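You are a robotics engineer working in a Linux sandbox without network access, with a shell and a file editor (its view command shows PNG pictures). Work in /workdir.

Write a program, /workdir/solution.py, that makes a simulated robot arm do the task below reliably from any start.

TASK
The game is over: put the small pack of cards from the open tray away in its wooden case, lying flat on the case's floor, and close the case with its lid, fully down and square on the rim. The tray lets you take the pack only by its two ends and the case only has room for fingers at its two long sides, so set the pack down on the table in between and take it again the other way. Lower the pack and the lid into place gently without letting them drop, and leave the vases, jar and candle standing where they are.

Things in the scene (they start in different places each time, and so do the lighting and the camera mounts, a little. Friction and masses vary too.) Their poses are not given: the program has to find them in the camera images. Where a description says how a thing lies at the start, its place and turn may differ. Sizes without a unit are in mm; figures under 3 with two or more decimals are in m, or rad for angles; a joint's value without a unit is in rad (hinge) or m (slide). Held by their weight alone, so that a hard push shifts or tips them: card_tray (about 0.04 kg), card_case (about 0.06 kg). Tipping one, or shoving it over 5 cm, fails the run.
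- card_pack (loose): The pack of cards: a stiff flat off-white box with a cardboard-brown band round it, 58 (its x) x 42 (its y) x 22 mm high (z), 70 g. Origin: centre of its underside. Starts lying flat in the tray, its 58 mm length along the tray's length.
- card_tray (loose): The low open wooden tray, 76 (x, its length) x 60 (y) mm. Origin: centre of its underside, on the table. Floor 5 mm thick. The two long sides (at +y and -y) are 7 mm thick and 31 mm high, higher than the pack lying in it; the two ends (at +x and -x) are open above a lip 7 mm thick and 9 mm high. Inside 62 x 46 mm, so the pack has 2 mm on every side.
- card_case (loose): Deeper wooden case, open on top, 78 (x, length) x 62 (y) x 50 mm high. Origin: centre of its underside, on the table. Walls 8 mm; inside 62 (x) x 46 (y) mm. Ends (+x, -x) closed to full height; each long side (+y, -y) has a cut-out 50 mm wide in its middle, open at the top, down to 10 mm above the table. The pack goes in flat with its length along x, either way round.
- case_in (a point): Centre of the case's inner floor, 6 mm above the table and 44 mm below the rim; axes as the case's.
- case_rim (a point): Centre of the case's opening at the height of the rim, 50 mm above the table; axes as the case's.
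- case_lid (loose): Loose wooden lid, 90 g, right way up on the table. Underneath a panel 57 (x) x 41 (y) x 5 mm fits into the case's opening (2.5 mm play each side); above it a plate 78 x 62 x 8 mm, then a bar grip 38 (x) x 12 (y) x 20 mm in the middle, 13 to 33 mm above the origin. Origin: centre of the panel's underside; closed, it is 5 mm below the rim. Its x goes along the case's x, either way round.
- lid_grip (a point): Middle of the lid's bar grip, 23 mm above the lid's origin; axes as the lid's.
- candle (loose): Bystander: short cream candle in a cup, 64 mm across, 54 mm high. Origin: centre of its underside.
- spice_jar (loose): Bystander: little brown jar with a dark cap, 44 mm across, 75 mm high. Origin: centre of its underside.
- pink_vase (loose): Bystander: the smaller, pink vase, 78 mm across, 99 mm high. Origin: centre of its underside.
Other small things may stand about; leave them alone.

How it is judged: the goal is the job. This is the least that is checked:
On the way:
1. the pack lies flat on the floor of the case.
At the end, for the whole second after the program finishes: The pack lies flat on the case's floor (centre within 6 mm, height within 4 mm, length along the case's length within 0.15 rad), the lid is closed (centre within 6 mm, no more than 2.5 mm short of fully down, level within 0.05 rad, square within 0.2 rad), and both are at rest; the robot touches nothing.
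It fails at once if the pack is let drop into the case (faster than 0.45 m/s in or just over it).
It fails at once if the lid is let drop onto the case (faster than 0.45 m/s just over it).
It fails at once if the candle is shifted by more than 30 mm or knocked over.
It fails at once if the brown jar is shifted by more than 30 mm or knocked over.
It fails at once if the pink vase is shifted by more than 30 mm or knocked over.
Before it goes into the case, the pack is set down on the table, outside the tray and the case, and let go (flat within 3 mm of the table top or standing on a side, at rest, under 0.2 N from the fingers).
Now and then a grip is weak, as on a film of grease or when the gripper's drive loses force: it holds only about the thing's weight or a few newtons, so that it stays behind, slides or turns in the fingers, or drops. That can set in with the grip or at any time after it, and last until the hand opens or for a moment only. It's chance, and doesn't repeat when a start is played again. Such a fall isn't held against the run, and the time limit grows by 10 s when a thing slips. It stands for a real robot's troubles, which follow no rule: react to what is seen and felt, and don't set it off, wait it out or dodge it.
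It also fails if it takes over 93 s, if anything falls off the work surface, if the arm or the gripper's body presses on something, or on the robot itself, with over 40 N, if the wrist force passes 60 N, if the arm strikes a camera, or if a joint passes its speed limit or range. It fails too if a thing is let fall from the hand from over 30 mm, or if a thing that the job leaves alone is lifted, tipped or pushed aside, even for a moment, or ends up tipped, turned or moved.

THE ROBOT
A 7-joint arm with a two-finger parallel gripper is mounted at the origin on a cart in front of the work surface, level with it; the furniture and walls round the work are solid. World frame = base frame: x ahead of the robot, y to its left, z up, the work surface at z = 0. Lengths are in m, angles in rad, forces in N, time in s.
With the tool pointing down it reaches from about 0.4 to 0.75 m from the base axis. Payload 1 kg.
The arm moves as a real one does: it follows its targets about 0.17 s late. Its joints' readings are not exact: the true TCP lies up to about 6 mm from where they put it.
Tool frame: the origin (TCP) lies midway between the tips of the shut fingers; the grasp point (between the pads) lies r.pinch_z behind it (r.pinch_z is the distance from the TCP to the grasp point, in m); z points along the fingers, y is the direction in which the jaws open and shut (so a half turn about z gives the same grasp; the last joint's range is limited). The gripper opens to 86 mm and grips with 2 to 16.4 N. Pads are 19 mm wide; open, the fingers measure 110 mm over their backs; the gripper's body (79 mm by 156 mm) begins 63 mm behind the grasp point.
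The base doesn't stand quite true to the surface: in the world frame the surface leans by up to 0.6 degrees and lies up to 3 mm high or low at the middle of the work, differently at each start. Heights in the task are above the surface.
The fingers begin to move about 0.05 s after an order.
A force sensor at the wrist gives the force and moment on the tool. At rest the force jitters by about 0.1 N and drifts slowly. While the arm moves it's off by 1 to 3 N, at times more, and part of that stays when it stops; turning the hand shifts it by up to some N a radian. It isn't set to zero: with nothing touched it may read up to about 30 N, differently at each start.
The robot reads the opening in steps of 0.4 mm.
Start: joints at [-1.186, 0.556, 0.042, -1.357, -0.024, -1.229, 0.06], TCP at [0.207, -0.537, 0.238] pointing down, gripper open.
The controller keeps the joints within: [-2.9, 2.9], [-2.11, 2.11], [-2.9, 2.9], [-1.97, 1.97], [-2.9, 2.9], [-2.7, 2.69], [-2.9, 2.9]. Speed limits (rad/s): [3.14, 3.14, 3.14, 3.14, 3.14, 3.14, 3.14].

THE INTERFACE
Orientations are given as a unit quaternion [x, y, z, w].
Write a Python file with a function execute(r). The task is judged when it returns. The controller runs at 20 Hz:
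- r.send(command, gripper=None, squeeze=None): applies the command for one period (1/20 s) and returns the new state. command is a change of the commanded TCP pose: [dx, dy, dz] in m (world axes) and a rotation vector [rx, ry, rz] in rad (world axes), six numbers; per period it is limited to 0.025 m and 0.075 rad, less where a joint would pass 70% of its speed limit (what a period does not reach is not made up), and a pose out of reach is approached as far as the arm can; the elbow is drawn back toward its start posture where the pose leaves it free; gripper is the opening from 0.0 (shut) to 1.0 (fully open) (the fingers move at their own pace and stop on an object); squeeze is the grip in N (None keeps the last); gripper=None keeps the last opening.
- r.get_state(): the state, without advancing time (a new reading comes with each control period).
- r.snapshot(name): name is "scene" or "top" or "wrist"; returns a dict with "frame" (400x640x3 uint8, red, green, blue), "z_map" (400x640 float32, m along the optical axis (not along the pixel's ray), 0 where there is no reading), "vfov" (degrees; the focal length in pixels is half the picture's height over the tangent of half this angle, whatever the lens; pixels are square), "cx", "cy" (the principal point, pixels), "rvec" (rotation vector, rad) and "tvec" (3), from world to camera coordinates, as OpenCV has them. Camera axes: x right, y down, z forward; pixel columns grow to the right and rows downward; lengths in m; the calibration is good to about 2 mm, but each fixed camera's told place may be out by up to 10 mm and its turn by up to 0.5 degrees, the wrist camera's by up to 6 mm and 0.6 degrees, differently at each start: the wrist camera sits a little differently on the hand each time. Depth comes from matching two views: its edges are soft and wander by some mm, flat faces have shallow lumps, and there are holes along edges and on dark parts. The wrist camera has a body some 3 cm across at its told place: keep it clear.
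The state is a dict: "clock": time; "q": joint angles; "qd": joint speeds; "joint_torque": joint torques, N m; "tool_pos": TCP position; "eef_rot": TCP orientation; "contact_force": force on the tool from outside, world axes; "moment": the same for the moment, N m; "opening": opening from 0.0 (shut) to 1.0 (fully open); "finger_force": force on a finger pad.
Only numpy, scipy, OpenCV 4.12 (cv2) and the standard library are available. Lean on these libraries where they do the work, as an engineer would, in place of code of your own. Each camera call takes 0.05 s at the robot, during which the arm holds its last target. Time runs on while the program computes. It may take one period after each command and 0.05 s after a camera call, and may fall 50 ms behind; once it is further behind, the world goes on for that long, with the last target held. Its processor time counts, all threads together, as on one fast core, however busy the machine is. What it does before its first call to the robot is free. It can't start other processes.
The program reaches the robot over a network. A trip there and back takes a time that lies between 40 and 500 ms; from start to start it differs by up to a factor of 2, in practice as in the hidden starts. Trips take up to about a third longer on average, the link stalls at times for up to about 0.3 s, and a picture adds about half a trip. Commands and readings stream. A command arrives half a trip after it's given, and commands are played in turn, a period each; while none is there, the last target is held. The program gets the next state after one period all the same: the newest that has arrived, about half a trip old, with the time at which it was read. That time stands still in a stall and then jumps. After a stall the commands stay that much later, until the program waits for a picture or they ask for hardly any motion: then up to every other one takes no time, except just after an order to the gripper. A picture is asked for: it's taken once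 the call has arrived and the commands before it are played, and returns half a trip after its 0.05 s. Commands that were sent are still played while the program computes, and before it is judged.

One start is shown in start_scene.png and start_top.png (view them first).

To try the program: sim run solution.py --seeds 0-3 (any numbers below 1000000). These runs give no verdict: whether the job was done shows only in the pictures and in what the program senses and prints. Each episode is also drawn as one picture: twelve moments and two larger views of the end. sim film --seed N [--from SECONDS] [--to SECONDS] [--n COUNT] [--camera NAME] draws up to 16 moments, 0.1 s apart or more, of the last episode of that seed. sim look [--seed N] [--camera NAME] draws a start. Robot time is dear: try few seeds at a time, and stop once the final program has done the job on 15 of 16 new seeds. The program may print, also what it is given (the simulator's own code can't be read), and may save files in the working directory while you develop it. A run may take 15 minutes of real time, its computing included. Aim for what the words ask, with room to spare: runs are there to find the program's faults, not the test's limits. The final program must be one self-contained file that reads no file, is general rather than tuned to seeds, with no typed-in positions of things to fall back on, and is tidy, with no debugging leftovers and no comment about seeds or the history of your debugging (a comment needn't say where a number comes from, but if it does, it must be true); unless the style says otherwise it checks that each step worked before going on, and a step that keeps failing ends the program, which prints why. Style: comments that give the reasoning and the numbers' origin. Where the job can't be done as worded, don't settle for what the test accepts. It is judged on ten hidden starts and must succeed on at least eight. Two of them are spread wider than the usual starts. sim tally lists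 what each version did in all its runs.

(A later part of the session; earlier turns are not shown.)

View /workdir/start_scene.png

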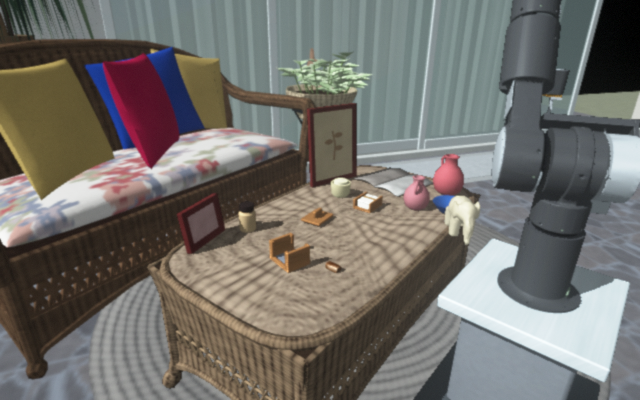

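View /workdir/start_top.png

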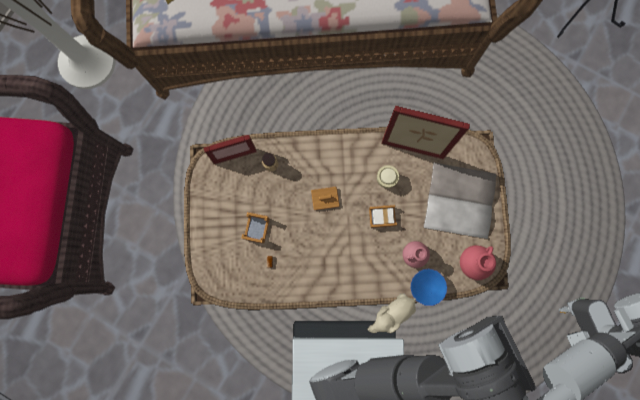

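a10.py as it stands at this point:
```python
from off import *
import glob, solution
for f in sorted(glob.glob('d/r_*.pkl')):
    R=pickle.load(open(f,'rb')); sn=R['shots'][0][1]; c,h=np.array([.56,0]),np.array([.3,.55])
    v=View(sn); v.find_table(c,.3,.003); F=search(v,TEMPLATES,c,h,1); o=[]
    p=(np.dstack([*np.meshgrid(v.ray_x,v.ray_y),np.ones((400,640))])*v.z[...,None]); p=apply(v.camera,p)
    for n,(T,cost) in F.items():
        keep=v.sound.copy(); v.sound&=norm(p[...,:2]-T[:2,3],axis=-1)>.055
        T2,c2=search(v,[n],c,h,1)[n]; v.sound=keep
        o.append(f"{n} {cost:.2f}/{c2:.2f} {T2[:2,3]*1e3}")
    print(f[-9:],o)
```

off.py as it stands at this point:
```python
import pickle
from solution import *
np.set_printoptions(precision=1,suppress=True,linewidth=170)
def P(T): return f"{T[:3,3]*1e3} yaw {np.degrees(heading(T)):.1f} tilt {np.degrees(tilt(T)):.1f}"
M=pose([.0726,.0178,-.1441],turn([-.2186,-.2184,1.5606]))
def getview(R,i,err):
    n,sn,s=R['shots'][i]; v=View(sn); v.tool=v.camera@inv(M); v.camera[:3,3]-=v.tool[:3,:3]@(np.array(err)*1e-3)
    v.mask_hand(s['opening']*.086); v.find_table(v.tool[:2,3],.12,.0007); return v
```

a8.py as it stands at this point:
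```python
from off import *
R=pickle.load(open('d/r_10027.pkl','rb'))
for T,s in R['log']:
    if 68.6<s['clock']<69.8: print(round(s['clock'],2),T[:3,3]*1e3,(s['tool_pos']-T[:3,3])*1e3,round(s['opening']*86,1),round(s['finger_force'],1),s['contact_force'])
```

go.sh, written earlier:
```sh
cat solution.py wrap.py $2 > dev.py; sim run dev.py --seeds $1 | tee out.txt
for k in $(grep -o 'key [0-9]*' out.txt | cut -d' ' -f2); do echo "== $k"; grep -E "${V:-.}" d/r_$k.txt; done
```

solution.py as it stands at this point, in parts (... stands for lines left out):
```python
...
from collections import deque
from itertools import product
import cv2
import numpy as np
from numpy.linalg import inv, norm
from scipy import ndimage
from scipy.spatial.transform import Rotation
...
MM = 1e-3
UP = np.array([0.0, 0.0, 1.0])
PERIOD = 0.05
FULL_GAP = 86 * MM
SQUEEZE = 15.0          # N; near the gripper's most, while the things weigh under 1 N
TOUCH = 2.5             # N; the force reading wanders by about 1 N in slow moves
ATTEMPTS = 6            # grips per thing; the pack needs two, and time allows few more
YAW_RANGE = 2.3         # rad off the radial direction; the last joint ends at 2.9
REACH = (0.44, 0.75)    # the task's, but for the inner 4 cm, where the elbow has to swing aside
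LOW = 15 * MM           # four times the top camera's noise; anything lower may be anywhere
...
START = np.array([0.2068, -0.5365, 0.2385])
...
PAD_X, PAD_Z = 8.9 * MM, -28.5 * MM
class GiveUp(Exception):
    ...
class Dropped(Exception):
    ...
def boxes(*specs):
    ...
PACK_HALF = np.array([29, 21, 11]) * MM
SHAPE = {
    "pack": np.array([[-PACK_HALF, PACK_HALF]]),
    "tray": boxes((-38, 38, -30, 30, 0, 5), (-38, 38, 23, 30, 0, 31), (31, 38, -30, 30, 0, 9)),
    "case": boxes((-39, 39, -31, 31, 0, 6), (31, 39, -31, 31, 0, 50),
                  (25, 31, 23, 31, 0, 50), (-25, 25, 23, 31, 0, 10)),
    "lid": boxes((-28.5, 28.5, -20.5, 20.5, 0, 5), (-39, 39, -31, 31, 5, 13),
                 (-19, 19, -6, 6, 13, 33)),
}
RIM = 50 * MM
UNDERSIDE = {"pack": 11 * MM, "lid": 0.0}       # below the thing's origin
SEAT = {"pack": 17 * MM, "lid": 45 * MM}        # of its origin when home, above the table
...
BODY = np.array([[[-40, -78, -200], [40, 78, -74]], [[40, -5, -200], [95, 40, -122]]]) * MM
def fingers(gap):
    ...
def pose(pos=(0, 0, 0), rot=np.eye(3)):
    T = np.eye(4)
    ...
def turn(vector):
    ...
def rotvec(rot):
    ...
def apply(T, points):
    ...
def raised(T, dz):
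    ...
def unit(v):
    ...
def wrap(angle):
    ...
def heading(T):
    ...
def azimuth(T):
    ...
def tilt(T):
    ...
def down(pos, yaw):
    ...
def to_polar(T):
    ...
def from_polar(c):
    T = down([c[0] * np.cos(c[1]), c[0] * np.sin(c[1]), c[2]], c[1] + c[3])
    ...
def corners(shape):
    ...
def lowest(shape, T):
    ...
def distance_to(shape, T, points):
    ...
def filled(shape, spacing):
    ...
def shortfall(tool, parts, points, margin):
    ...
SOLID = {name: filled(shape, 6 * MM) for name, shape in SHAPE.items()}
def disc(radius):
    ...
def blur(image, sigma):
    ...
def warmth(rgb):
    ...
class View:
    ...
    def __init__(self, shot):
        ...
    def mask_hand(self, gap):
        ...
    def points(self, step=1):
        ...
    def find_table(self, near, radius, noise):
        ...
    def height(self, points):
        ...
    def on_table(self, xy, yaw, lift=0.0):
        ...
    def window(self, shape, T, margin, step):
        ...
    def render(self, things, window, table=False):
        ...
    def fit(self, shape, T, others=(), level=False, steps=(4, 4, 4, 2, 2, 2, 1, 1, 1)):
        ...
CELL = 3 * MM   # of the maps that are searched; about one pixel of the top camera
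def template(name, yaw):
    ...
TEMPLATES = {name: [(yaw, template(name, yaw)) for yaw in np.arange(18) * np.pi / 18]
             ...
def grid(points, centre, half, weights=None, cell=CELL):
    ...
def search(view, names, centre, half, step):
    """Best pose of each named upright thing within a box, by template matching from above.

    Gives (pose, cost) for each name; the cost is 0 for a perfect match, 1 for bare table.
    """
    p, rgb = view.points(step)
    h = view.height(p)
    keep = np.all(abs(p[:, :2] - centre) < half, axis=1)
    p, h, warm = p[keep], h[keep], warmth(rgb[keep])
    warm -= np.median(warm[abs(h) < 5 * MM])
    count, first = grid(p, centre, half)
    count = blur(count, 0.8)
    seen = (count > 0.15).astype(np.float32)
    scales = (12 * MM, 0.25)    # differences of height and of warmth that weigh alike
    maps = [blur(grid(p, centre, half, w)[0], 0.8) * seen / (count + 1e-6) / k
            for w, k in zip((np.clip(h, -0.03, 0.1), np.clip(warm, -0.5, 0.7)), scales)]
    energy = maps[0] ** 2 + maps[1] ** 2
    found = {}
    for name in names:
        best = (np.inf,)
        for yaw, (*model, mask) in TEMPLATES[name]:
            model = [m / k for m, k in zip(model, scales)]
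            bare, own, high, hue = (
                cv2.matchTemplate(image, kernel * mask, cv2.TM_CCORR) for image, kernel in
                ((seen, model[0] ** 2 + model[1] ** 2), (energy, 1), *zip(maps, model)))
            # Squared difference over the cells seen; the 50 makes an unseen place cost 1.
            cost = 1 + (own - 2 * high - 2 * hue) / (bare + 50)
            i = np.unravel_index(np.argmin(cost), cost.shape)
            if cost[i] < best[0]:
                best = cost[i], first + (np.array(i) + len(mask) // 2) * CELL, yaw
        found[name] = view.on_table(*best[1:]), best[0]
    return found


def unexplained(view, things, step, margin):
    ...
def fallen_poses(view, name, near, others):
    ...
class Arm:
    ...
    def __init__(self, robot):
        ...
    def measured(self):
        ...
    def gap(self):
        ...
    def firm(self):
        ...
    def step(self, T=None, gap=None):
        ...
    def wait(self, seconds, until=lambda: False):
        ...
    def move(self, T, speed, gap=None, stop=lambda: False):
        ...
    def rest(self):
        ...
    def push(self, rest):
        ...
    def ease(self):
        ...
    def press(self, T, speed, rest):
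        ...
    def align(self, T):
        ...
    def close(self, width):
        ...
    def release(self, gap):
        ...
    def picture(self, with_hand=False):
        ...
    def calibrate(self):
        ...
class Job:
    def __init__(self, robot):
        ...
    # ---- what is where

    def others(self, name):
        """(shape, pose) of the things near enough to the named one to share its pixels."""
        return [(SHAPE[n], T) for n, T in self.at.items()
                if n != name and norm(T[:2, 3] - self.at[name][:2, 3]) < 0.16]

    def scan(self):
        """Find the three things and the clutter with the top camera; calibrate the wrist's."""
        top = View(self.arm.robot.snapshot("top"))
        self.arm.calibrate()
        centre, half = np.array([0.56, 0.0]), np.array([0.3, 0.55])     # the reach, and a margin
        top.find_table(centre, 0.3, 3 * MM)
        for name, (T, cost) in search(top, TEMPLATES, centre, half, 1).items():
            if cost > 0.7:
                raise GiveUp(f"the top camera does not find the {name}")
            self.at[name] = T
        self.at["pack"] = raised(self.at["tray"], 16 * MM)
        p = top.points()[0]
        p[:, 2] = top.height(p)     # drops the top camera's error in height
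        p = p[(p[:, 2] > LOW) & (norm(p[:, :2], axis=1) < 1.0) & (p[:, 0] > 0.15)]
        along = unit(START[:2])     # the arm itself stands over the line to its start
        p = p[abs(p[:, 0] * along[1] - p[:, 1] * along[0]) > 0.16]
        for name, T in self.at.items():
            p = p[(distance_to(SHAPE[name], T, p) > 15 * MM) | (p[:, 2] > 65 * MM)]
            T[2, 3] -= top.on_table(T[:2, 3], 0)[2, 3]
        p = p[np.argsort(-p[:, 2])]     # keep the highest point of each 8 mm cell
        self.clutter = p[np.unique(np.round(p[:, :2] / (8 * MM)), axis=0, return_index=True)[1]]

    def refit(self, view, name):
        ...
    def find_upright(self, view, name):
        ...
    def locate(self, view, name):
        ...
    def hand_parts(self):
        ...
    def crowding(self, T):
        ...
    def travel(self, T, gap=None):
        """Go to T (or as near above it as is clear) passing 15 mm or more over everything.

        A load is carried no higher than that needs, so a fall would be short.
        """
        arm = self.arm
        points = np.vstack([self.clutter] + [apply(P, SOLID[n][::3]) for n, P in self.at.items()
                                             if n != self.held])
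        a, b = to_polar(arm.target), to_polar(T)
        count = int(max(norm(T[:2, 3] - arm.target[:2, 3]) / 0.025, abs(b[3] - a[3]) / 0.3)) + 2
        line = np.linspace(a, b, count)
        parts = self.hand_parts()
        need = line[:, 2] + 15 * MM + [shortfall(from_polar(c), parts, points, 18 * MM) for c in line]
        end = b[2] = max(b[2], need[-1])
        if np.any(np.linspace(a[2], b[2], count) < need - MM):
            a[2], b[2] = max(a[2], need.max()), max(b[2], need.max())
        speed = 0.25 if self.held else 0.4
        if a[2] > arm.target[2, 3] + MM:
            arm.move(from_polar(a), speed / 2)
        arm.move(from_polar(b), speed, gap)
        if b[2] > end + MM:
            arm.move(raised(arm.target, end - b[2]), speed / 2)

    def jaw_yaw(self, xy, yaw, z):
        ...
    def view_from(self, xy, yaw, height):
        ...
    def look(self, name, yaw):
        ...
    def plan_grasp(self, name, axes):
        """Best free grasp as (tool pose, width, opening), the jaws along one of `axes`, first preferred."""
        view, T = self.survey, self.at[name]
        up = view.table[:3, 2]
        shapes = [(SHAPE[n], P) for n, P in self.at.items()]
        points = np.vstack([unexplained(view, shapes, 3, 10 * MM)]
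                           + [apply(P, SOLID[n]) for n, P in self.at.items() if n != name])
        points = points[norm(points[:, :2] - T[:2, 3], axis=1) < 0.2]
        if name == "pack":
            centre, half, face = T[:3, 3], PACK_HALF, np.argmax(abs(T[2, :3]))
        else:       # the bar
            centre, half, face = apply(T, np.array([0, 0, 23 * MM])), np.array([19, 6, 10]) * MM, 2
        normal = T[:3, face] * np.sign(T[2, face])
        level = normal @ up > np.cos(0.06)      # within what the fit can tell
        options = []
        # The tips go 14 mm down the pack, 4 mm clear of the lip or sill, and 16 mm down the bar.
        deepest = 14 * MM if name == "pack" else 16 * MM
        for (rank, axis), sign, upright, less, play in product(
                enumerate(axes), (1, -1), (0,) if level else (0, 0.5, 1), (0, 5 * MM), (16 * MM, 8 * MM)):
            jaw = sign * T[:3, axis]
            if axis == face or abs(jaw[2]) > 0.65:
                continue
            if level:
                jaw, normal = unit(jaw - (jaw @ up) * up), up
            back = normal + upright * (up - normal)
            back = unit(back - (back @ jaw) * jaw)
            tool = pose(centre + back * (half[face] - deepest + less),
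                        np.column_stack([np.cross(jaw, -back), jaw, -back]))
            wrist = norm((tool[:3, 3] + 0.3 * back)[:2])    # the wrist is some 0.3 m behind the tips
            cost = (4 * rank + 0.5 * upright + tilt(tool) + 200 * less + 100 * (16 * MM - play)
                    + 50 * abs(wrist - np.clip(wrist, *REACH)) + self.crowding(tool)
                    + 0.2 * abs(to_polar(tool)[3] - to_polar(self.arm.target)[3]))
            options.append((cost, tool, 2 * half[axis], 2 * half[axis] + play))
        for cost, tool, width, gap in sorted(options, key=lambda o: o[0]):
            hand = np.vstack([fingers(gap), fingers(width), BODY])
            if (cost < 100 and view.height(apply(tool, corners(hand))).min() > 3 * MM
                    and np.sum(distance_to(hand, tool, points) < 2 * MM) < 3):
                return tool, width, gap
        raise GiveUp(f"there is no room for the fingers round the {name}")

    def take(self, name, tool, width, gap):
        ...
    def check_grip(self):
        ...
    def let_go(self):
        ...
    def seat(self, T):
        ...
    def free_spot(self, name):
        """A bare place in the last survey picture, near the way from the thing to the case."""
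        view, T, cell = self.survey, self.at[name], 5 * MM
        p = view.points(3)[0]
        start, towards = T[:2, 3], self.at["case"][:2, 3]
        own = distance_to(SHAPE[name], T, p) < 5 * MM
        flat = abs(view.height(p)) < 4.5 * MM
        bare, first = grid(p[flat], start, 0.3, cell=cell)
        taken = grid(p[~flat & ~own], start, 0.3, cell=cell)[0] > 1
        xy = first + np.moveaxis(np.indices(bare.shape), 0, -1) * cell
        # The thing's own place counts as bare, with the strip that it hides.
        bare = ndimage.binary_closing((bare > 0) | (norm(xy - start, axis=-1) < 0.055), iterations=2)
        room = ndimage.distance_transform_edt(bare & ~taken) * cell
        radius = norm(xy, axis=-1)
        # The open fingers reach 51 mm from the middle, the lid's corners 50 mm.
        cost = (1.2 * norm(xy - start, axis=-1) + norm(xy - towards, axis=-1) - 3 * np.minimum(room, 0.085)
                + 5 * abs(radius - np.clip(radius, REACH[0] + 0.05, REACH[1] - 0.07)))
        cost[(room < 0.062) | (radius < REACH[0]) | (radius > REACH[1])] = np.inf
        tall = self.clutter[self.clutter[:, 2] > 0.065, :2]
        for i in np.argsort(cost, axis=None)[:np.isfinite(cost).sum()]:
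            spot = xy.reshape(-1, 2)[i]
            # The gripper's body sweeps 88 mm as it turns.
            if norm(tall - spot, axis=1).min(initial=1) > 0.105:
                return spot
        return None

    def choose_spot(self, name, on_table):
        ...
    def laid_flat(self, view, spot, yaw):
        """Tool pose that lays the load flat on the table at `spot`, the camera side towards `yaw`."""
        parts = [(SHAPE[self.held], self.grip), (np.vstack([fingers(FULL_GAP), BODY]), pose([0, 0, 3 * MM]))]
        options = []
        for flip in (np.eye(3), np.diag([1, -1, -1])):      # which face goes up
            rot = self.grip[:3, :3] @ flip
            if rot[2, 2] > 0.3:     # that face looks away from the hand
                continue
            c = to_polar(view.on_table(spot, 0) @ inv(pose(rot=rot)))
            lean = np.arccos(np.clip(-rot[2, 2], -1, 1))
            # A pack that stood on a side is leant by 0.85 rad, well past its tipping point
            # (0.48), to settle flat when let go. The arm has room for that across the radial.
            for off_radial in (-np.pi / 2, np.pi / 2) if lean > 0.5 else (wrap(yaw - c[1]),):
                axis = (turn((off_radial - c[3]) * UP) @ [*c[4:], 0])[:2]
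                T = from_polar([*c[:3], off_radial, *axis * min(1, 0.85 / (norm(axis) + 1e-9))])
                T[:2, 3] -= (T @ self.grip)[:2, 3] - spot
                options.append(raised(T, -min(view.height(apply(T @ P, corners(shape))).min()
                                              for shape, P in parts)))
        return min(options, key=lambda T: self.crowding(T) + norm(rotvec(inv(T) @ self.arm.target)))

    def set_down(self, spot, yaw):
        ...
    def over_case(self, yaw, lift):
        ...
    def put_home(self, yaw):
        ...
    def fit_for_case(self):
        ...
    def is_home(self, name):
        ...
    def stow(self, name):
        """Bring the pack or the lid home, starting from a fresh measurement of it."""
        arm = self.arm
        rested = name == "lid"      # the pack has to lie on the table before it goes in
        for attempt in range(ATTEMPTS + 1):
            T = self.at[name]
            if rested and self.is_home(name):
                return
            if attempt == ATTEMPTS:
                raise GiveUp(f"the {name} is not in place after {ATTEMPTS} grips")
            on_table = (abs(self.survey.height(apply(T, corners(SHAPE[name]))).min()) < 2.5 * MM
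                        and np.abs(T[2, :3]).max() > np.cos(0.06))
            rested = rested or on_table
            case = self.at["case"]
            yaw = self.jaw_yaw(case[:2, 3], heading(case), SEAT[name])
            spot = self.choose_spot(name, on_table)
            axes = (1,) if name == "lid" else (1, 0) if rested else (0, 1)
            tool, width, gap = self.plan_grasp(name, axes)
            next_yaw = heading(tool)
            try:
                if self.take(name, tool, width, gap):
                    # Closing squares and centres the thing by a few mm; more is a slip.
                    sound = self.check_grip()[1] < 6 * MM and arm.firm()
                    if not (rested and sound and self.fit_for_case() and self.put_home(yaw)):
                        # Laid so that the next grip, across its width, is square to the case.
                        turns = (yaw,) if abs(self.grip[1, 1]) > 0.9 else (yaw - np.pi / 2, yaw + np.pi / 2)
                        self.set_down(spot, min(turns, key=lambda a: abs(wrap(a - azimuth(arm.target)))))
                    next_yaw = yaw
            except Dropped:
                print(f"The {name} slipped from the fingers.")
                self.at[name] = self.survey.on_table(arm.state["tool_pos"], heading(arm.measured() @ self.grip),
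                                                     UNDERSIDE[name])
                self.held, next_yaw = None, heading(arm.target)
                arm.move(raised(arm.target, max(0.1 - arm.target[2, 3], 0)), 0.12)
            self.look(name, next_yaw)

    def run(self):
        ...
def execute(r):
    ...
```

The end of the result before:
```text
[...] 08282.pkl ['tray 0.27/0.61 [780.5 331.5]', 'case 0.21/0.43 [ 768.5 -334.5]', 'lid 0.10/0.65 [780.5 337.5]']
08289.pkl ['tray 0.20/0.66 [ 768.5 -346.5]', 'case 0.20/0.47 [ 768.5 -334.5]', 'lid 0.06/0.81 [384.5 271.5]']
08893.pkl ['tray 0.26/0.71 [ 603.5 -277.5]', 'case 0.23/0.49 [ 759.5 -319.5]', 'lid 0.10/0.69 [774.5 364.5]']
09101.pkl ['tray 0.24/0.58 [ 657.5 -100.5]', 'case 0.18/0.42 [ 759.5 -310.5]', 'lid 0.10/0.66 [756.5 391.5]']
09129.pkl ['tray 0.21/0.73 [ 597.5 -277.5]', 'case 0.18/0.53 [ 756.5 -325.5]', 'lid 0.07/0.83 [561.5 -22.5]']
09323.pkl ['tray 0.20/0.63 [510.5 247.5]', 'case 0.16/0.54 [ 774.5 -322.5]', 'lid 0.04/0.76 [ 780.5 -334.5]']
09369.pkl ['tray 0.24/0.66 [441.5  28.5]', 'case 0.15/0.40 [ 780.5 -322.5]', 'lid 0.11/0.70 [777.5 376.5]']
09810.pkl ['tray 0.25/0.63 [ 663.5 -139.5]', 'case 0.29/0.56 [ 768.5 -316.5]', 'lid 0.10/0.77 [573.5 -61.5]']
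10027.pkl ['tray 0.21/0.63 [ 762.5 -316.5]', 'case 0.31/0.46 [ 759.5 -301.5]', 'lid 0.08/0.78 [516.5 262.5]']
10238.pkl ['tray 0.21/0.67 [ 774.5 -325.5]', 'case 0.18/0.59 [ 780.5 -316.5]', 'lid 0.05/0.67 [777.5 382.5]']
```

```bash
cd /workdir; python3 - <<'E'
s=open('solution.py').read()
def sub(a,b,new):
    global s
    i=s.index(a); j=s.index(b,i); s=s[:i]+new+s[j:]
sub("            bare, own, high, hue = (","        found[name] =",'''            own, high, hue = (cv2.matchTemplate(image, kernel * mask, cv2.TM_CCORR)
                              for image, kernel in ((energy, 1), *zip(maps, model)))
            # The squared difference, multiplied out; cells not seen count as bare table.
            cost = 1 + (own - 2 * high - 2 * hue) / np.sum(mask * (model[0] ** 2 + model[1] ** 2))
            xy = first + (np.moveaxis(np.indices(cost.shape), 0, -1) + len(mask) // 2) * CELL
            cost[norm(xy, axis=-1) > REACH[1] + 0.05] = np.inf
            i = np.unravel_index(np.argmin(cost), cost.shape)
            if cost[i] < best[0]:
                best = cost[i], xy[i], yaw
''')
open('solution.py','w').write(s)
E
python3 a10.py
(cat inj.py; echo "SCEN=[('pack','tray',3,30,'travel'),('lid','case',0,24,'travel')]") > i1.py
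(cat inj.py; echo "SCEN=[('pack','case',0,26,'travel')]") > i2.py
for i in 1 2; do V='locate|grip|INJ|plan|put_home|travel' bash go.sh $((15+i)) i$i.py | cut -c1-210; done
```

```text
05577.pkl ['tray 0.20/0.68 [570.5 364.5]', 'case 0.19/0.70 [438.5   7.5]', 'lid 0.03/0.78 [438.5 -16.5]']
06357.pkl ['tray 0.21/0.63 [654.5 -52.5]', 'case 0.21/0.77 [408.5 199.5]', 'lid 0.08/0.81 [405.5 259.5]']
06614.pkl ['tray 0.19/0.65 [459.5 -34.5]', 'case 0.20/0.77 [354.5 352.5]', 'lid 0.08/0.86 [393.5 298.5]']
07693.pkl ['tray 0.18/0.64 [648.5 -76.5]', 'case 0.18/0.78 [411.5 -79.5]', 'lid 0.07/0.71 [408.5 -94.5]']
07768.pkl ['tray 0.14/0.67 [672.5 -55.5]', 'case 0.15/0.78 [468.5 -67.5]', 'lid 0.04/0.73 [ 525.5 -106.5]']
08282.pkl ['tray 0.25/0.71 [540.5 316.5]', 'case 0.20/0.76 [ 435.5 -133.5]', 'lid 0.08/0.85 [387.5 244.5]']
08289.pkl ['tray 0.18/0.67 [ 654.5 -109.5]', 'case 0.18/0.79 [324.5 250.5]', 'lid 0.05/0.81 [384.5 271.5]']
08893.pkl ['tray 0.25/0.71 [ 603.5 -277.5]', 'case 0.21/0.75 [465.5 259.5]', 'lid 0.08/0.82 [375.5 229.5]']
09101.pkl ['tray 0.23/0.57 [ 657.5 -100.5]', 'case 0.17/0.81 [ 585.5 -385.5]', 'lid 0.08/0.78 [360.5 241.5]']
09129.pkl ['tray 0.19/0.73 [ 597.5 -277.5]', 'case 0.16/0.81 [564.5  -1.5]', 'lid 0.06/0.82 [561.5 -22.5]']
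09323.pkl ['tray 0.19/0.62 [510.5 247.5]', 'case 0.14/0.75 [447.5   1.5]', 'lid 0.03/0.81 [546.5 247.5]']
09369.pkl ['tray 0.22/0.66 [441.5  28.5]', 'case 0.14/0.79 [ 639.5 -274.5]', 'lid 0.09/0.78 [381.5 229.5]']
09810.pkl ['tray 0.24/0.62 [ 663.5 -139.5]', 'case 0.28/0.75 [570.5 -40.5]', 'lid 0.09/0.77 [573.5 -61.5]']
10027.pkl ['tray 0.19/0.63 [ 603.5 -115.5]', 'case 0.30/0.80 [ 567.5 -253.5]', 'lid 0.07/0.78 [516.5 262.5]']
10238.pkl ['tray 0.19/0.70 [540.5 -43.5]', 'case 0.17/0.71 [480.5 346.5]', 'lid 0.04/0.77 [480.5 328.5]']
seed 16: ran (72.01 s, 1.02 s of it while the program computed)
  peaks (forces smoothed over 0.04 s; joint_speed as a share of its limit): {'wrist_N': 23.84, 'joint_speed': 0.54}
  printed:
    The pack slipped from the fingers.
    The lid slipped from the fingers.
    Done: the pack is in the case and the lid is closed.
    key 07906 [' 36.4 HOME pack', ' 70.5 HOME lid', ' 70.5 END']
seed 16 drawn, picture: /workdir/pics/film_25_16.png
1 run
== 07906
  3.1 travel [492.5 -58.5 140. ] yaw 20.0 tilt 0.0
  4.7 travel [508.1 120.  180. ] yaw -20.0 tilt 0.0
  5.4 locate pack True [509.9 120.4  19.3] yaw 71.6 tilt 0.3 h 15.8 rel [ 63.3 162.6  16.7] yaw 53.9 tilt 0.4 {p0.99} shot 3 err [ 0.  -0.2 -0.5]
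  5.4 plan [509.9 120.3  16.3] yaw -18.4 tilt 0.3 58 74
  6.1 travel [509.9 120.5  49.5] yaw -18.4 tilt 0.3
  9.2 grip [ 0.4  0.3 -3.4] yaw -89.7 tilt 0.2 moved 0.8 {p0.99} shot 4 err [-0.3 -0.  -0.2] ff 15.0
  9.6 INJECT ('pack', 'tray', 3, 30, 'travel')
 11.4 travel [471.9 145.5 100. ] yaw -71.2 tilt 0.0
 12.1 locate pack True [508.2 121.2  19.6] yaw 69.5 tilt 0.2 h 15.9 rel [ 62. 164.  17.] yaw 51.7 tilt 0.6 {p0.99} shot 5 err [-0.8  0.2  1.1]
 12.1 plan [508.2 121.2  16.6] yaw -20.5 tilt 0.1 58 74
 13.1 travel [508.1 121.3  49.7] yaw -20.5 tilt 0.1
 16.1 grip [ 0.1  0.2 -2.9] yaw -89.7 tilt 0.4 moved 0.7 {p0.98} shot 6 err [-0.3 -0.1 -0.4] ff 15.0
 17.8 travel [455.9 213.9  41.5] yaw -72.3 tilt 0.4
 18.5 grip [ 0.1  0.2 -3.1] yaw -89.7 tilt 0.4 moved 0.2 {p0.98} shot 7 err [0.4 0.2 0.5] ff 15.0
 23.3 travel [455.6 213.7 100. ] yaw 17.7 tilt 0.0
 24.0 locate pack True [456.  213.9  14.1] yaw 17.7 tilt 0.3 h 10.9 rel [ 40.5 268.1  12.5] yaw -0.0 tilt 0.3 {p1.00} shot 8 err [2.  0.1 1.4]
 24.0 plan [456.  213.8  11.1] yaw 17.7 tilt 0.4 42 58
 24.5 travel [455.9 214.   49.2] yaw 17.7 tilt 0.4
 27.2 grip [ 1.6  0.1 -3.7] yaw 0.1 tilt 0.2 moved 0.4 {p0.99} shot 9 err [-0.2 -0.1 -0.4] ff 15.0
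 29.3 travel [497.4 -53.7  76.5] yaw 17.8 tilt 0.5
 30.3 grip [ 1.6 -0.  -3.8] yaw 0.0 tilt 0.3 moved 0.2 {p0.99} shot 10 err [ 0.7 -0.3  1.3] ff 15.0
 35.1 put_home True
 35.7 travel [499.1 -53.9 100. ] yaw 17.7 tilt 0.0
 36.4 locate pack True [500.  -54.   21.2] yaw 17.9 tilt 0.6 h 16.9 rel [ 1.1 -0.5 16.9] yaw 0.3 tilt 0.2 {p0.99} shot 11 err [-0.4 -0.3 -0.4]
 37.6 travel [586.1 228.  100. ] yaw 30.0 tilt 0.0
 38.3 locate lid True [589.8 227.8   2.9] yaw 30.1 tilt 0.5 h -0.3 rel [171.9 241.1   1.1] yaw 12.5 tilt 0.3 {l0.96} shot 12 err [ 0.5 -3.   0.6]
 38.3 plan [589.6 227.8  19.9] yaw 30.1 tilt 0.4 12 28
 38.7 travel [589.5 228.   50.6] yaw 30.1 tilt 0.4
 41.4 grip [-0.8 -0.1 17.3] yaw 0.3 tilt 0.6 moved 1.0 {l0.96} shot 13 err [-0.9 -0.7 -1.2] ff 15.0
 43.4 INJECT ('lid', 'case', 0, 24, 'travel')
 43.6 travel [499.6 -53.   86.6] yaw 17.9 tilt 0.6
 44.6 travel [500.7 -51.5 100. ] yaw 17.9 tilt 0.0
 45.6 locate lid True [509.3 -36.8  47.2] yaw 23.7 tilt 31.5 h 43.0 rel [15.8 12.4 43. ] yaw 4.8 tilt 31.6 {l0.92} shot 14 err [ 0.  -2.7  0.8]
 46.5 travel [509.3 -36.8 280. ] yaw 17.9 tilt 0.0
 47.1 plan [498.1 -41.4  60.8] yaw 23.2 tilt 0.8 12 28
 47.9 travel [498.  -41.   90.8] yaw 23.2 tilt 0.8
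 50.7 grip [12.   0.1 13.6] yaw 0.3 tilt 31.5 moved 0.4 {l0.93} shot 16 err [-0.4  0.3 -0.5] ff 15.0
 52.8 travel [516.6  -2.5  87.1] yaw 89.9 tilt 31.4
 53.5 grip [12.1 -0.  13.5] yaw -0.2 tilt 31.6 moved 0.5 {l0.92} shot 17 err [1.3 0.1 0.9] ff 15.0
 57.3 travel [518.3  -1.1 100. ] yaw 18.5 tilt 0.0
 58.0 locate lid True [517.6  11.3   3.6] yaw -84.6 tilt 0.7 h -0.4 rel [39.2 70.3 -0.4] yaw -96.7 tilt 0.3 {l0.94} shot 18 err [0.2 1.  0.4]
 58.0 plan [517.5  11.5  20.6] yaw 95.4 tilt 0.6 12 28
 59.4 travel [517.4  11.8  50.6] yaw 95.4 tilt 0.6
 62.1 grip [ 0.4  0.1 16.7] yaw -179.6 tilt 0.8 moved 0.8 {l0.95} shot 19 err [-0.3  0.1 -0.3] ff 15.0
 64.1 travel [493.4 -64.9  86.6] yaw 12.4 tilt 0.5
 65.2 grip [ 0.5  0.2 16.7] yaw -179.6 tilt 0.8 moved 0.2 {l0.95} shot 20 err [ 0.2 -0.3 -0.3] ff 15.0
 69.5 put_home True
 69.8 travel [494.1 -65.8 100. ] yaw 12.0 tilt 0.0
 70.5 locate lid True [495.  -65.9  49.1] yaw -167.3 tilt 0.7 h 44.7 rel [ 1.  -0.8 44.7] yaw -179.9 tilt 0.3 {l0.96} shot 21 err [0.9 0.  1.6]
seed 17: ran (25.77 s, 0.68 s of it while the program computed)
  peaks (forces smoothed over 0.04 s; joint_speed as a share of its limit): {'wrist_N': 13.4, 'joint_speed': 0.42}
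  printed:
    The pack slipped from the fingers.
    Stopped: there is no room for the fingers round the pack.
    key 09857 [' 24.3 END']
seed 17 drawn, picture: /workdir/pics/film_26_17.png
1 run
== 09857
  3.9 travel [558.5 229.5 140. ] yaw 0.0 tilt 0.0
  5.7 travel [ 519.  -100.2  180. ] yaw -10.0 tilt 0.0
  6.5 locate pack True [ 520.1 -103.7   16.8] yaw 82.4 tilt 0.2 h 15.8 rel [ -76.6 -319.1   15.3] yaw 77.6 tilt 0.5 {p0.98} shot 3 err [ 0.3  1.1 -0.2]
  6.5 plan [ 520.2 -103.6   13.8] yaw -7.6 tilt 0.5 58 74
  7.2 travel [ 519.9 -103.7   47. ] yaw -7.6 tilt 0.5
  9.9 grip [-0.1  0.1 -3. ] yaw -90.1 tilt 0.2 moved 1.3 {p0.97} shot 4 err [-0.5 -0.1 -0.4] ff 15.0
 11.9 travel [562.8  13.8  39.5] yaw -85.2 tilt 0.6
 12.5 grip [-0.3 -0.1 -3. ] yaw -90.1 tilt 0.2 moved 0.3 {p0.97} shot 5 err [-0.5 -0.  -0.9] ff 15.0
 17.1 travel [562.6  13.8 100. ] yaw 4.8 tilt 0.0
 17.8 locate pack True [563.1  13.5  12.7] yaw 4.9 tilt 0.5 h 10.9 rel [ -24.  -206.    10.2] yaw 0.1 tilt 0.3 {p0.99} shot 6 err [ 1.4 -1.   1.1]
 17.8 plan [563.2  13.5   9.7] yaw 4.9 tilt 0.6 42 58
 18.2 travel [562.9  13.4  39.7] yaw 4.9 tilt 0.6
 20.7 grip [ 0.9  0.1 -3.3] yaw 0.5 tilt 0.3 moved 0.8 {p0.98} shot 7 err [-0.3 -0.  -0.5] ff 15.0
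 22.2 INJECT ('pack', 'case', 0, 26, 'travel')
 22.4 travel [568.5 220.5  76.4] yaw 5.2 tilt 0.5
 23.7 travel [568.7 218.4 100. ] yaw 5.2 tilt 0.0
 24.3 locate pack True [573.1 233.9  30.4] yaw 7.1 tilt 89.1 h 26.7 rel [ 0.6  9.2 26.7] yaw 0.7 tilt 89.3 {p0.95} shot 8 err [0.  0.3 0.8]
```

```bash
cd /workdir; python3 - <<'E'
s=open('solution.py').read()
def rep(a,b):
    global s
    assert a in s,a
    s=s.replace(a,b)
rep('''        taken = grid(p[~flat & ~own], start, 0.3, cell=cell)[0] > 1
''','''        taken = grid(p[~flat & ~own], start, 0.3, cell=cell)[0] > 1
        taken |= grid(self.solids(name), start, 0.3, cell=cell)[0] > 0      # they may be hidden under it
''')
rep('''    def scan(self):''','''    def solids(self, name):
        """Points all through the things other than the named one."""
        return np.vstack([apply(T, SOLID[n]) for n, T in self.at.items() if n != name])

    def scan(self):''')
rep('''        points = np.vstack([self.clutter] + [apply(P, SOLID[n][::3]) for n, P in self.at.items()
                                             if n != self.held])
''','''        points = np.vstack([self.clutter, self.solids(self.held)[::3]])
''')
rep('''        points = np.vstack([unexplained(view, shapes, 3, 10 * MM)]
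                           + [apply(P, SOLID[n]) for n, P in self.at.items() if n != name])
''','''        points = np.vstack([unexplained(view, shapes, 3, 10 * MM), self.solids(name)])
''')
rep('''        options = []
        for flip in (np.eye(3), np.diag([1, -1, -1])):      # which face goes up
            rot = self.grip[:3, :3] @ flip
''','''        axes = self.grip[:3, :3]
        if abs(axes[1, 2]) > 0.7:   # a pack held by its flats can only be stood on its side for now
            axes = np.roll(axes, 2 - np.argmax(abs(axes[2])), axis=1)
        options = []
        for flip in (np.eye(3), np.diag([1, -1, -1])):      # which face goes up
            rot = axes @ flip
''')
rep('''            axes = (1,) if name == "lid" else (1, 0) if rested else (0, 1)
''','''            # The pack's thickness is the last resort, for one that has fallen on its side.
            axes = (1,) if name == "lid" else (1, 0, 2) if rested else (0, 1, 2)
''')
open('solution.py','w').write(s)
E
V='locate|grip|INJ|plan|put_home|travel|press|spot' bash go.sh 17 i2.py | cut -c1-210;V='locate|INJ|plan|put_home|spot|refit c' bash go.sh 16 i1.py | cut -c1-210
```

```text
seed 17: ran (73.41 s, 1.06 s of it while the program computed)
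  peaks (forces smoothed over 0.04 s; joint_speed as a share of its limit): {'wrist_N': 15.37, 'joint_speed': 0.48}
  printed:
    The pack slipped from the fingers.
    Done: the pack is in the case and the lid is closed.
    key 09857 [' 59.5 HOME pack', ' 71.9 HOME lid', ' 71.9 END']
seed 17 drawn, picture: /workdir/pics/film_27_17.png
1 run
== 09857
  3.7 travel [558.5 229.5 140. ] yaw 0.0 tilt 0.0
  5.7 travel [ 518.9 -100.1  180. ] yaw -10.0 tilt 0.0
  6.3 locate pack True [ 520.  -103.6   16.7] yaw 81.9 tilt 0.7 h 15.8 rel [ -76.4 -319.2   15.2] yaw 77.1 tilt 0.4 {p0.98} shot 3 err [ 0.5  0.8 -0.3]
  6.3 spot [567.5  18.9]
  6.3 plan [ 520.  -103.6   13.7] yaw -8.1 tilt 0.4 58 74
  7.1 travel [ 519.7 -103.6   47. ] yaw -8.1 tilt 0.4
  9.8 grip [-0.1  0.  -3. ] yaw -90.5 tilt 0.2 moved 1.4 {p0.98} shot 4 err [-0.5 -0.1 -0.4] ff 15.0
 11.7 travel [567.5  18.9  39.5] yaw -85.3 tilt 0.6
 12.3 grip [-0.2  0.  -3.1] yaw -90.8 tilt 0.2 moved 0.4 {p0.98} shot 5 err [-0.5 -0.  -0.8] ff 15.0
 14.4 press True err [-0.  -0.1  0.4] fz [-6.2 -3.9 -4.4 -3.  -0.9  1.7]
 16.9 travel [567.4  18.8 100. ] yaw 4.7 tilt 0.0
 17.6 locate pack True [568.2  18.3  12.8] yaw 5.2 tilt 0.4 h 10.9 rel [ -18.3 -201.7   10.2] yaw 0.5 tilt 0.3 {p1.00} shot 6 err [ 1.5 -1.1  1.1]
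 17.6 spot [565.7  30.8]
 17.6 plan [568.2  18.3   9.8] yaw 5.2 tilt 0.5 42 58
 18.0 travel [567.9  18.3  39.8] yaw 5.2 tilt 0.5
 20.5 grip [ 0.8  0.2 -3.3] yaw 0.5 tilt 0.2 moved 0.8 {p0.98} shot 7 err [-0.3 -0.  -0.5] ff 15.0
 22.0 INJECT ('pack', 'case', 0, 26, 'travel')
 22.2 travel [568.4 220.6  76.4] yaw 5.2 tilt 0.5
 23.4 travel [568.7 219.1 100. ] yaw 5.2 tilt 0.0
 24.1 locate pack True [573.1 227.4  30.4] yaw 5.3 tilt 89.3 h 26.8 rel [ 0.6  4.  26.8] yaw -0.8 tilt 89.5 {p0.96} shot 8 err [0.1 0.4 1.2]
 24.1 spot [565.6  69.9]
 24.1 plan [573.1 227.4  37.4] yaw 5.3 tilt 0.6 22 38
 24.4 travel [572.8 227.2  68.7] yaw 5.3 tilt 0.6
 27.3 grip [0.1 0.1 7.5] yaw 0.5 tilt 90.0 moved 0.8 {p0.99} shot 9 err [-0.1 -0.9 -0.2] ff 15.0
 29.9 travel [565.5  69.8  61.4] yaw 96.0 tilt 0.5
 30.7 grip [0.1 0.1 7.4] yaw 0.3 tilt 89.7 moved 0.3 {p0.98} shot 10 err [-2.3 -0.1 -0.5] ff 15.0
 32.8 press False err [-0.2 -0.   0.3] fz [-5.  -4.2 -4.  -4.  -3.7 -3.5]
 33.0 press True err [-0.1 -0.1  1. ] fz [-4.  -3.7 -3.5 -3.2 -3.  -2.9]
 35.5 travel [565.6  69.8 100. ] yaw 6.0 tilt 0.0
 36.1 locate pack True [565.6  69.   23.3] yaw 95.9 tilt 89.9 h 20.8 rel [ -23.6 -152.8   20.4] yaw 89.8 tilt 89.4 {p0.99} shot 11 err [1.4 1.1 3.3]
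 36.1 spot [548.1  81.5]
 36.1 plan [565.6  69.   30.3] yaw 5.9 tilt 0.6 58 74
 36.5 travel [565.3  68.9  60.3] yaw 5.9 tilt 0.6
 39.0 grip [0.5 0.2 5.2] yaw -89.7 tilt 89.4 moved 0.8 {p0.99} shot 12 err [-0.5 -0.1 -0.5] ff 15.0
 41.5 travel [547.6  85.7  58. ] yaw -81.7 tilt 48.7
 42.2 grip [0.4 0.3 5.3] yaw -89.8 tilt 89.3 moved 0.2 {p0.99} shot 13 err [ 0.3  0.5 -1.1] ff 15.0
 43.7 press True err [ 0.7 -2.1  7.4] fz [-6.3 -6.4 -4.7 -2.6  1.   3.8]
 46.5 travel [548.8  79.3 100. ] yaw 6.0 tilt 0.0
 47.0 locate pack True [547.7  85.5  13.1] yaw 7.5 tilt 0.5 h 10.9 rel [ -39.7 -134.5   10.4] yaw 1.5 tilt 0.2 {p0.99} shot 14 err [-0.3  0.6  2.2]
 47.0 spot [545.2  88. ]
 47.0 plan [547.8  85.5  10.1] yaw 7.5 tilt 0.6 42 58
 47.6 travel [547.5  85.4  40.1] yaw 7.5 tilt 0.6
 50.4 grip [ 0.6  0.2 -3.1] yaw 0.2 tilt 0.2 moved 0.7 {p0.98} shot 15 err [-0.2 -0.  -0.3] ff 15.0
 51.9 travel [571.9 223.3  76.5] yaw 6.2 tilt 0.5
 52.8 grip [ 0.6  0.2 -3.2] yaw 0.1 tilt 0.2 moved 0.1 {p0.98} shot 16 err [-0.  -0.1  0.2] ff 15.0
 54.8 press False err [-0.2 -0.1  0.2] fz [-5.7 -5.7 -5.9 -5.8 -5.8 -5.8]
 57.3 press True err [0.2 0.  0.4] fz [-3.9 -3.9 -3.6 -3.4 -3.1 -3. ]
 58.3 put_home True
 59.0 travel [571.6 223.4 100. ] yaw 6.0 tilt 0.0
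 59.5 locate pack True [572.9 223.3  20.5] yaw 2.2 tilt 0.4 h 16.8 rel [ 1.2  0.1 16.8] yaw 0.0 tilt 0.3 {p0.99} shot 17 err [-0.3 -0.  -0.6]
 60.2 travel [663.6 120.9 100. ] yaw 3.7 tilt 0.0
 60.8 locate lid True [662.9 121.7   2.8] yaw 3.0 tilt 0.7 h -0.3 rel [  87.  -104.9   -1.2] yaw 0.8 tilt 0.2 {l0.95} shot 18 err [-0.6  2.9  1.5]
 60.8 spot [585.4 124.2]
 60.8 plan [662.6 121.7  19.8] yaw 3.0 tilt 0.5 12 28
 61.3 travel [662.4 121.6  49.8] yaw 3.0 tilt 0.5
 63.8 grip [-0.6  0.1 17.6] yaw 0.4 tilt 0.7 moved 1.3 {l0.95} shot 19 err [-0.7  0.  -0.7] ff 15.0
 65.9 travel [571.9 222.8  86.3] yaw 2.6 tilt 0.7
 66.9 grip [-0.6  0.1 17.5] yaw 0.4 tilt 0.7 moved 0.1 {l0.95} shot 20 err [ 0.2 -0.   0.3] ff 15.0
 68.3 press False err [-0.2 -0.1  0.2] fz [-5.8 -5.9 -6.1 -5.9 -5.9 -6. ]
 69.5 press False err [0.2 0.  0.3] fz [-4.4 -4.5 -4.2 -4.2 -4.1 -3.8]
 70.0 press True err [0.4 0.  0.9] fz [-3.6 -3.6 -3.5 -3.2 -2.7 -2.8]
 71.0 put_home True
 71.3 travel [571.6 223.6 100. ] yaw 2.2 tilt 0.0
 71.9 locate lid True [572.7 223.4  48.2] yaw 1.9 tilt 0.8 h 44.6 rel [ 1.3 -0.2 44.6] yaw -0.3 tilt 0.2 {l0.95} shot 21 err [1.  1.7 1.8]
seed 16: ran (75.45 s, 1.5 s of it while the program computed)
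  peaks (forces smoothed over 0.04 s; joint_speed as a share of its limit): {'wrist_N': 6.74, 'joint_speed': 0.54}
  printed:
    The pack slipped from the fingers.
    The lid slipped from the fingers.
    Done: the pack is in the case and the lid is closed.
    key 07906 [' 37.4 HOME pack', ' 73.9 HOME lid', ' 73.9 END']
seed 16 drawn, picture: /workdir/pics/film_28_16.png
1 run
== 07906
  4.0   refit case True [499.1 -54.1   4.1] yaw 17.8 tilt 0.5 {c0.98}
  5.7 locate pack True [509.7 120.3  19.4] yaw 72.0 tilt 0.3 h 15.9 rel [ 63.3 162.6  16.7] yaw 54.2 tilt 0.4 {p0.99} shot 3 err [ 0.1 -0.3 -0.5]
  5.7 spot [422.2 162.8]
  5.7 plan [509.7 120.2  16.4] yaw -18.0 tilt 0.3 58 74
 10.0 INJECT ('pack', 'tray', 3, 30, 'travel')
 12.5 locate pack True [506.4 117.1  19.6] yaw 71.5 tilt 0.2 h 15.9 rel [ 59.3 160.6  16.9] yaw 53.7 tilt 0.4 {p0.99} shot 5 err [-0.7  0.2  1.1]
 12.5 spot [463.9 219.6]
 12.5 plan [506.4 117.1  16.6] yaw -18.5 tilt 0.1 58 74
 24.8 locate pack True [463.7 219.4  14.1] yaw 17.9 tilt 0.4 h 10.9 rel [ 49.8 271.1  12.4] yaw 0.1 tilt 0.3 {p1.00} shot 8 err [1.7 0.1 1.3]
 24.8 spot [466.2 271.9]
 24.8 plan [463.7 219.3  11.1] yaw 17.9 tilt 0.3 42 58
 31.1   refit case True [498.8 -53.8   4.3] yaw 17.7 tilt 0.6 {c0.93}
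 36.0 put_home True
 37.4   refit case True [499.  -53.9   4.3] yaw 17.7 tilt 0.6 {p0.99 c0.97}
 37.4 locate pack True [499.9 -53.7  21.2] yaw 17.3 tilt 0.7 h 16.9 rel [ 1.  -0.3 16.9] yaw -0.4 tilt 0.3 {p0.99} shot 11 err [-0.5 -1.  -0.3]
 39.2 locate lid True [589.9 227.8   2.9] yaw 29.9 tilt 0.5 h -0.3 rel [172.2 240.8   1. ] yaw 12.2 tilt 0.2 {l0.97} shot 12 err [-0.5 -3.  -0.4]
 39.2 spot [627.4 210.3]
 39.2 plan [589.8 227.9  19.9] yaw 29.9 tilt 0.4 12 28
 44.3 INJECT ('lid', 'case', 0, 24, 'travel')
 45.7 put_home False
 47.4   refit case False [499.  -53.9   4.3] yaw 17.7 tilt 0.6 {l0.19 c0.62}
 47.4   refit case True [498.7 -53.9   4.3] yaw 18.0 tilt 0.6 {l0.91 c0.93}
 47.4 locate lid True [509.6 -35.9  47.3] yaw 24.3 tilt 31.6 h 43.1 rel [15.9 13.3 43.1] yaw 5.9 tilt 31.7 {l0.91} shot 15 err [ 1.1 -2.2  1.1]
 47.4 spot None
 49.0 spot [597.1 -13.4]
 49.0 plan [498.4 -40.5  60.9] yaw 23.6 tilt 1.0 12 28
 61.8   refit case True [494.5 -54.5   4.3] yaw 22.3 tilt 0.6 {l0.95 c0.96}
 61.8 locate lid True [600.  -13.8   3.8] yaw 87.7 tilt 0.7 h -0.4 rel [113.1  -2.5  -0.4] yaw 65.3 tilt 0.3 {l0.96} shot 19 err [0.2 1.7 0.2]
 61.8 spot [607.5   3.7]
 61.8 plan [599.9 -13.7  20.8] yaw 87.7 tilt 0.6 12 28
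 68.6   refit case True [494.4 -55.2   4.4] yaw 22.9 tilt 0.6 {c0.99}
 73.0 put_home True
 73.9   refit case True [494.4 -54.8   4.3] yaw 23.2 tilt 0.6 {l0.95 c0.99}
 73.9 locate lid True [495.5 -54.9  49. ] yaw 23.0 tilt 0.7 h 44.7 rel [ 0.9 -1.  44.7] yaw -0.2 tilt 0.3 {l0.95} shot 22 err [0.8 0.1 1.8]
```

```bash
cd /workdir; grep 'refit case' d/r_09857.txt; sim film --seed 17 --from 43 --to 47 --n 6 --camera top;  sim film --seed 17 --from 43.5 --to 46.5 --n 4 --camera scene
```

```text
  4.3   refit case True [569.9 220.9   3.7] yaw 4.7 tilt 0.6 {c0.98}
 24.1   refit case True [573.2 223.5   3.7] yaw 6.0 tilt 0.6 {p0.91 c0.94}
 52.8   refit case True [571.5 223.5   3.6] yaw 2.2 tilt 0.6 {c0.95}
 59.5   refit case True [571.9 223.2   3.6] yaw 2.2 tilt 0.6 {p0.97 c0.95}
 66.9   refit case True [571.5 223.8   3.6] yaw 2.1 tilt 0.6 {c0.98}
 71.9   refit case True [571.7 223.7   3.6] yaw 2.2 tilt 0.6 {l0.95 c0.97}
picture: /workdir/pics/part_2_17.png
picture: /workdir/pics/part_3_17.png
```

View /workdir/pics/part_3_17.png

```bash
cd /workdir; cat > a8.py <<'E'
from off import *
R=pickle.load(open('d/r_09857.pkl','rb'))
for T,s in R['log'][::2]:
    if 42.6<s['clock']<45: print(round(s['clock'],2),T[:3,3]*1e3,(s['tool_pos']-T[:3,3])*1e3,T[:3,2]*10,round(s['opening']*86,1),round(s['finger_force'],1),s['contact_force'],s['moment'])
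E
python3 a8.py
```

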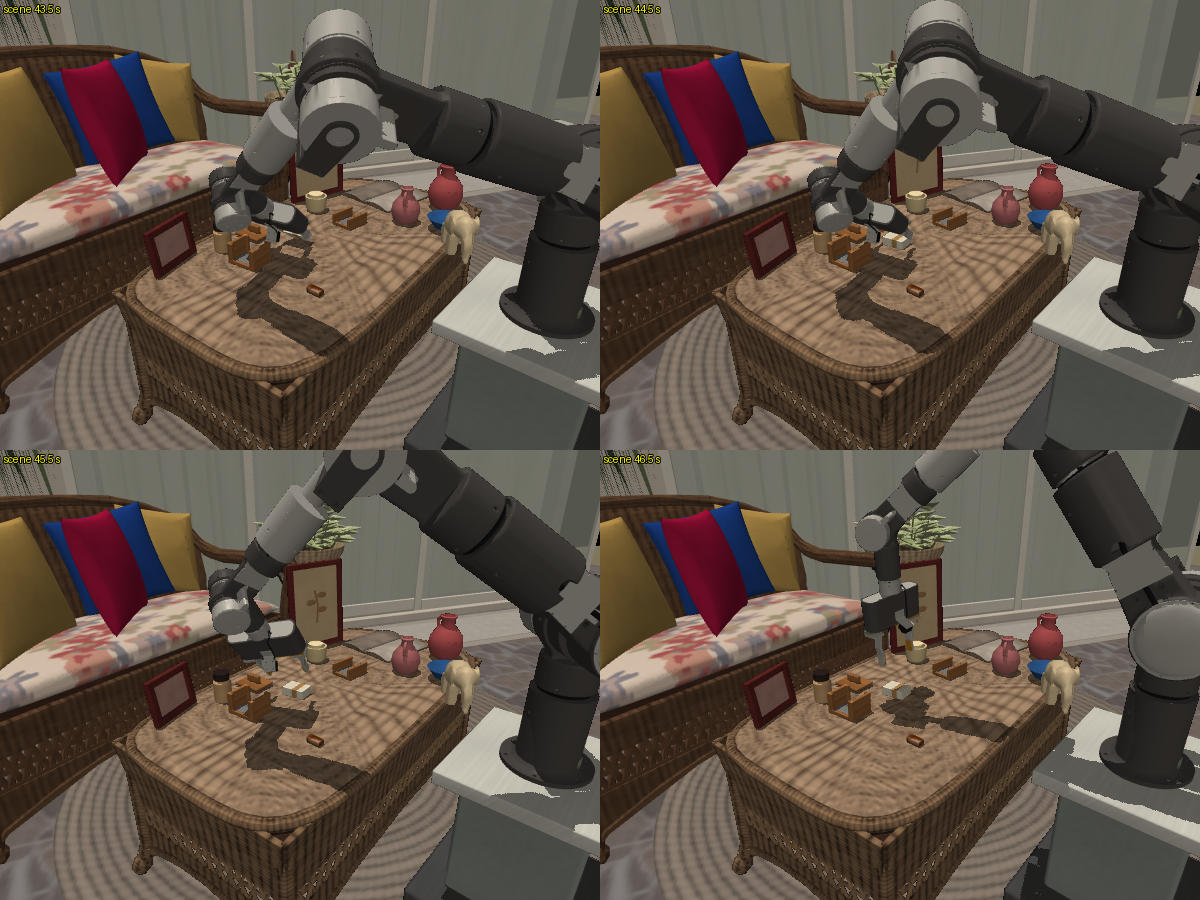

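```text
42.66 [547.8  85.8  56.1] [-0.  -0.1  1.9] [ 1.1 -7.4 -6.6] 58.1 15.0 [16.2  2.2 -6.3] [ 0.4  0.2 -0.6]
42.77 [547.8  85.8  52. ] [ 0.  -0.1  6. ] [ 1.1 -7.4 -6.6] 58.1 15.0 [15.9  2.4 -6. ] [ 0.4  0.2 -0.6]
42.88 [547.8  85.8  47.1] [ 0.1 -0.1  9.8] [ 1.1 -7.4 -6.6] 58.1 15.0 [16.1  2.3 -6. ] [ 0.4  0.2 -0.6]
42.98 [547.8  85.8  42.3] [-0.4 -0.4 11.9] [ 1.1 -7.4 -6.6] 58.1 15.0 [16.4  2.1 -5.9] [ 0.4  0.2 -0.6]
43.08 [547.8  85.8  37.5] [-0.6 -0.2 13.1] [ 1.1 -7.4 -6.6] 58.1 15.0 [16.5  2.2 -5.7] [ 0.4  0.2 -0.6]
43.18 [547.8  85.8  33.4] [ 0.3  0.4 13.5] [ 1.1 -7.4 -6.6] 58.1 15.0 [16.2  2.4 -5.9] [ 0.4  0.2 -0.6]
43.28 [547.8  85.8  31.6] [ 0.8  0.9 11.8] [ 1.1 -7.4 -6.6] 58.1 15.0 [16.3  2.1 -6.3] [ 0.4  0.2 -0.6]
43.38 [547.8  85.8  31.4] [0.9 0.9 7.4] [ 1.1 -7.4 -6.6] 58.1 15.0 [16.1  3.  -5.2] [ 0.4  0.2 -0.6]
43.48 [547.8  85.8  31. ] [-0.   0.3  3.4] [ 1.1 -7.4 -6.6] 58.1 15.0 [16.1  2.5 -6.4] [ 0.4  0.2 -0.6]
43.58 [547.8  85.8  29.8] [ 0.5 -0.5  4. ] [ 1.1 -7.4 -6.6] 58.1 15.0 [15.   2.3 -2.6] [ 0.3  0.2 -0.6]
43.67 [547.8  85.8  28.5] [ 0.7 -2.1  5.7] [ 1.1 -7.4 -6.6] 58.1 15.0 [14.1  1.9  3.8] [-0.   0.2 -0.7]
43.77 [547.8  85.8  34.3] [ 0.8 -4.3  0.3] [ 1.1 -7.4 -6.6] 58.1 15.0 [12.5  1.8  9. ] [-0.3  0.3 -0.7]
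43.88 [547.8  85.8  34.3] [ 0.7 -6.   0.5] [ 1.1 -7.4 -6.6] 58.1 15.0 [13.4  0.5  9.1] [-0.4  0.3 -0.7]
43.98 [547.8  85.8  34.3] [ 0.9 -4.3  0.1] [ 1.1 -7.4 -6.6] 66.4 0.0 [14.3  1.4  4.1] [-0.2  0.2 -0.6]
44.08 [547.8  85.8  34.3] [ 1.2 -2.2 -0. ] [ 1.1 -7.4 -6.6] 71.5 0.0 [15.5  2.3  2.4] [-0.   0.1 -0.6]
44.17 [547.7  86.9  35.3] [ 1.3 -3.4 -1.1] [ 1.1 -7.4 -6.6] 71.8 0.0 [15.8  1.8  1.4] [-0.   0.1 -0.6]
44.27 [547.   92.2  40. ] [ 1.9 -8.8 -5.8] [ 1.1 -7.4 -6.6] 71.8 0.0 [15.9  1.9  1.4] [ 0.   0.1 -0.6]
44.38 [545.9 100.2  47.1] [  2.9 -16.1 -13. ] [ 1.1 -7.4 -6.6] 71.8 0.0 [16.5  2.1 -0.5] [ 0.1  0.  -0.6]
44.48 [544.6 108.5  54.5] [  1.5 -21.9 -20.2] [ 1.1 -7.4 -6.6] 71.8 0.0 [16.7  2.2 -5.3] [ 0.3  0.1 -0.6]
44.58 [543.3 116.5  61.6] [ -0.3 -26.  -22.9] [ 1.1 -7.4 -6.6] 71.8 0.0 [15.7  2.5 -6.3] [ 0.3  0.2 -0.6]
44.67 [542.3 121.7  66.3] [  1.6 -25.1 -19.2] [ 1.1 -7.4 -6.6] 71.8 0.0 [16.   2.8 -6.1] [ 0.2  0.1 -0.6]
44.77 [542.1 122.9  67.3] [  1.5 -14.6 -11.8] [ 1.1 -7.4 -6.6] 71.8 0.0 [16.6  2.3 -5.5] [ 0.3  0.1 -0.6]
44.88 [542.2 122.5  67.6] [ 0.7 -5.1 -5.4] [ 1.1 -7.4 -6.7] 71.8 0.0 [15.8  2.2 -5.6] [ 0.3  0.1 -0.6]
44.98 [542.5 120.6  69. ] [-0.1  0.2 -3.7] [ 1.1 -7.1 -6.9] 74.0 0.0 [16.5  2.1 -5.1] [ 0.3  0.1 -0.6]
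```

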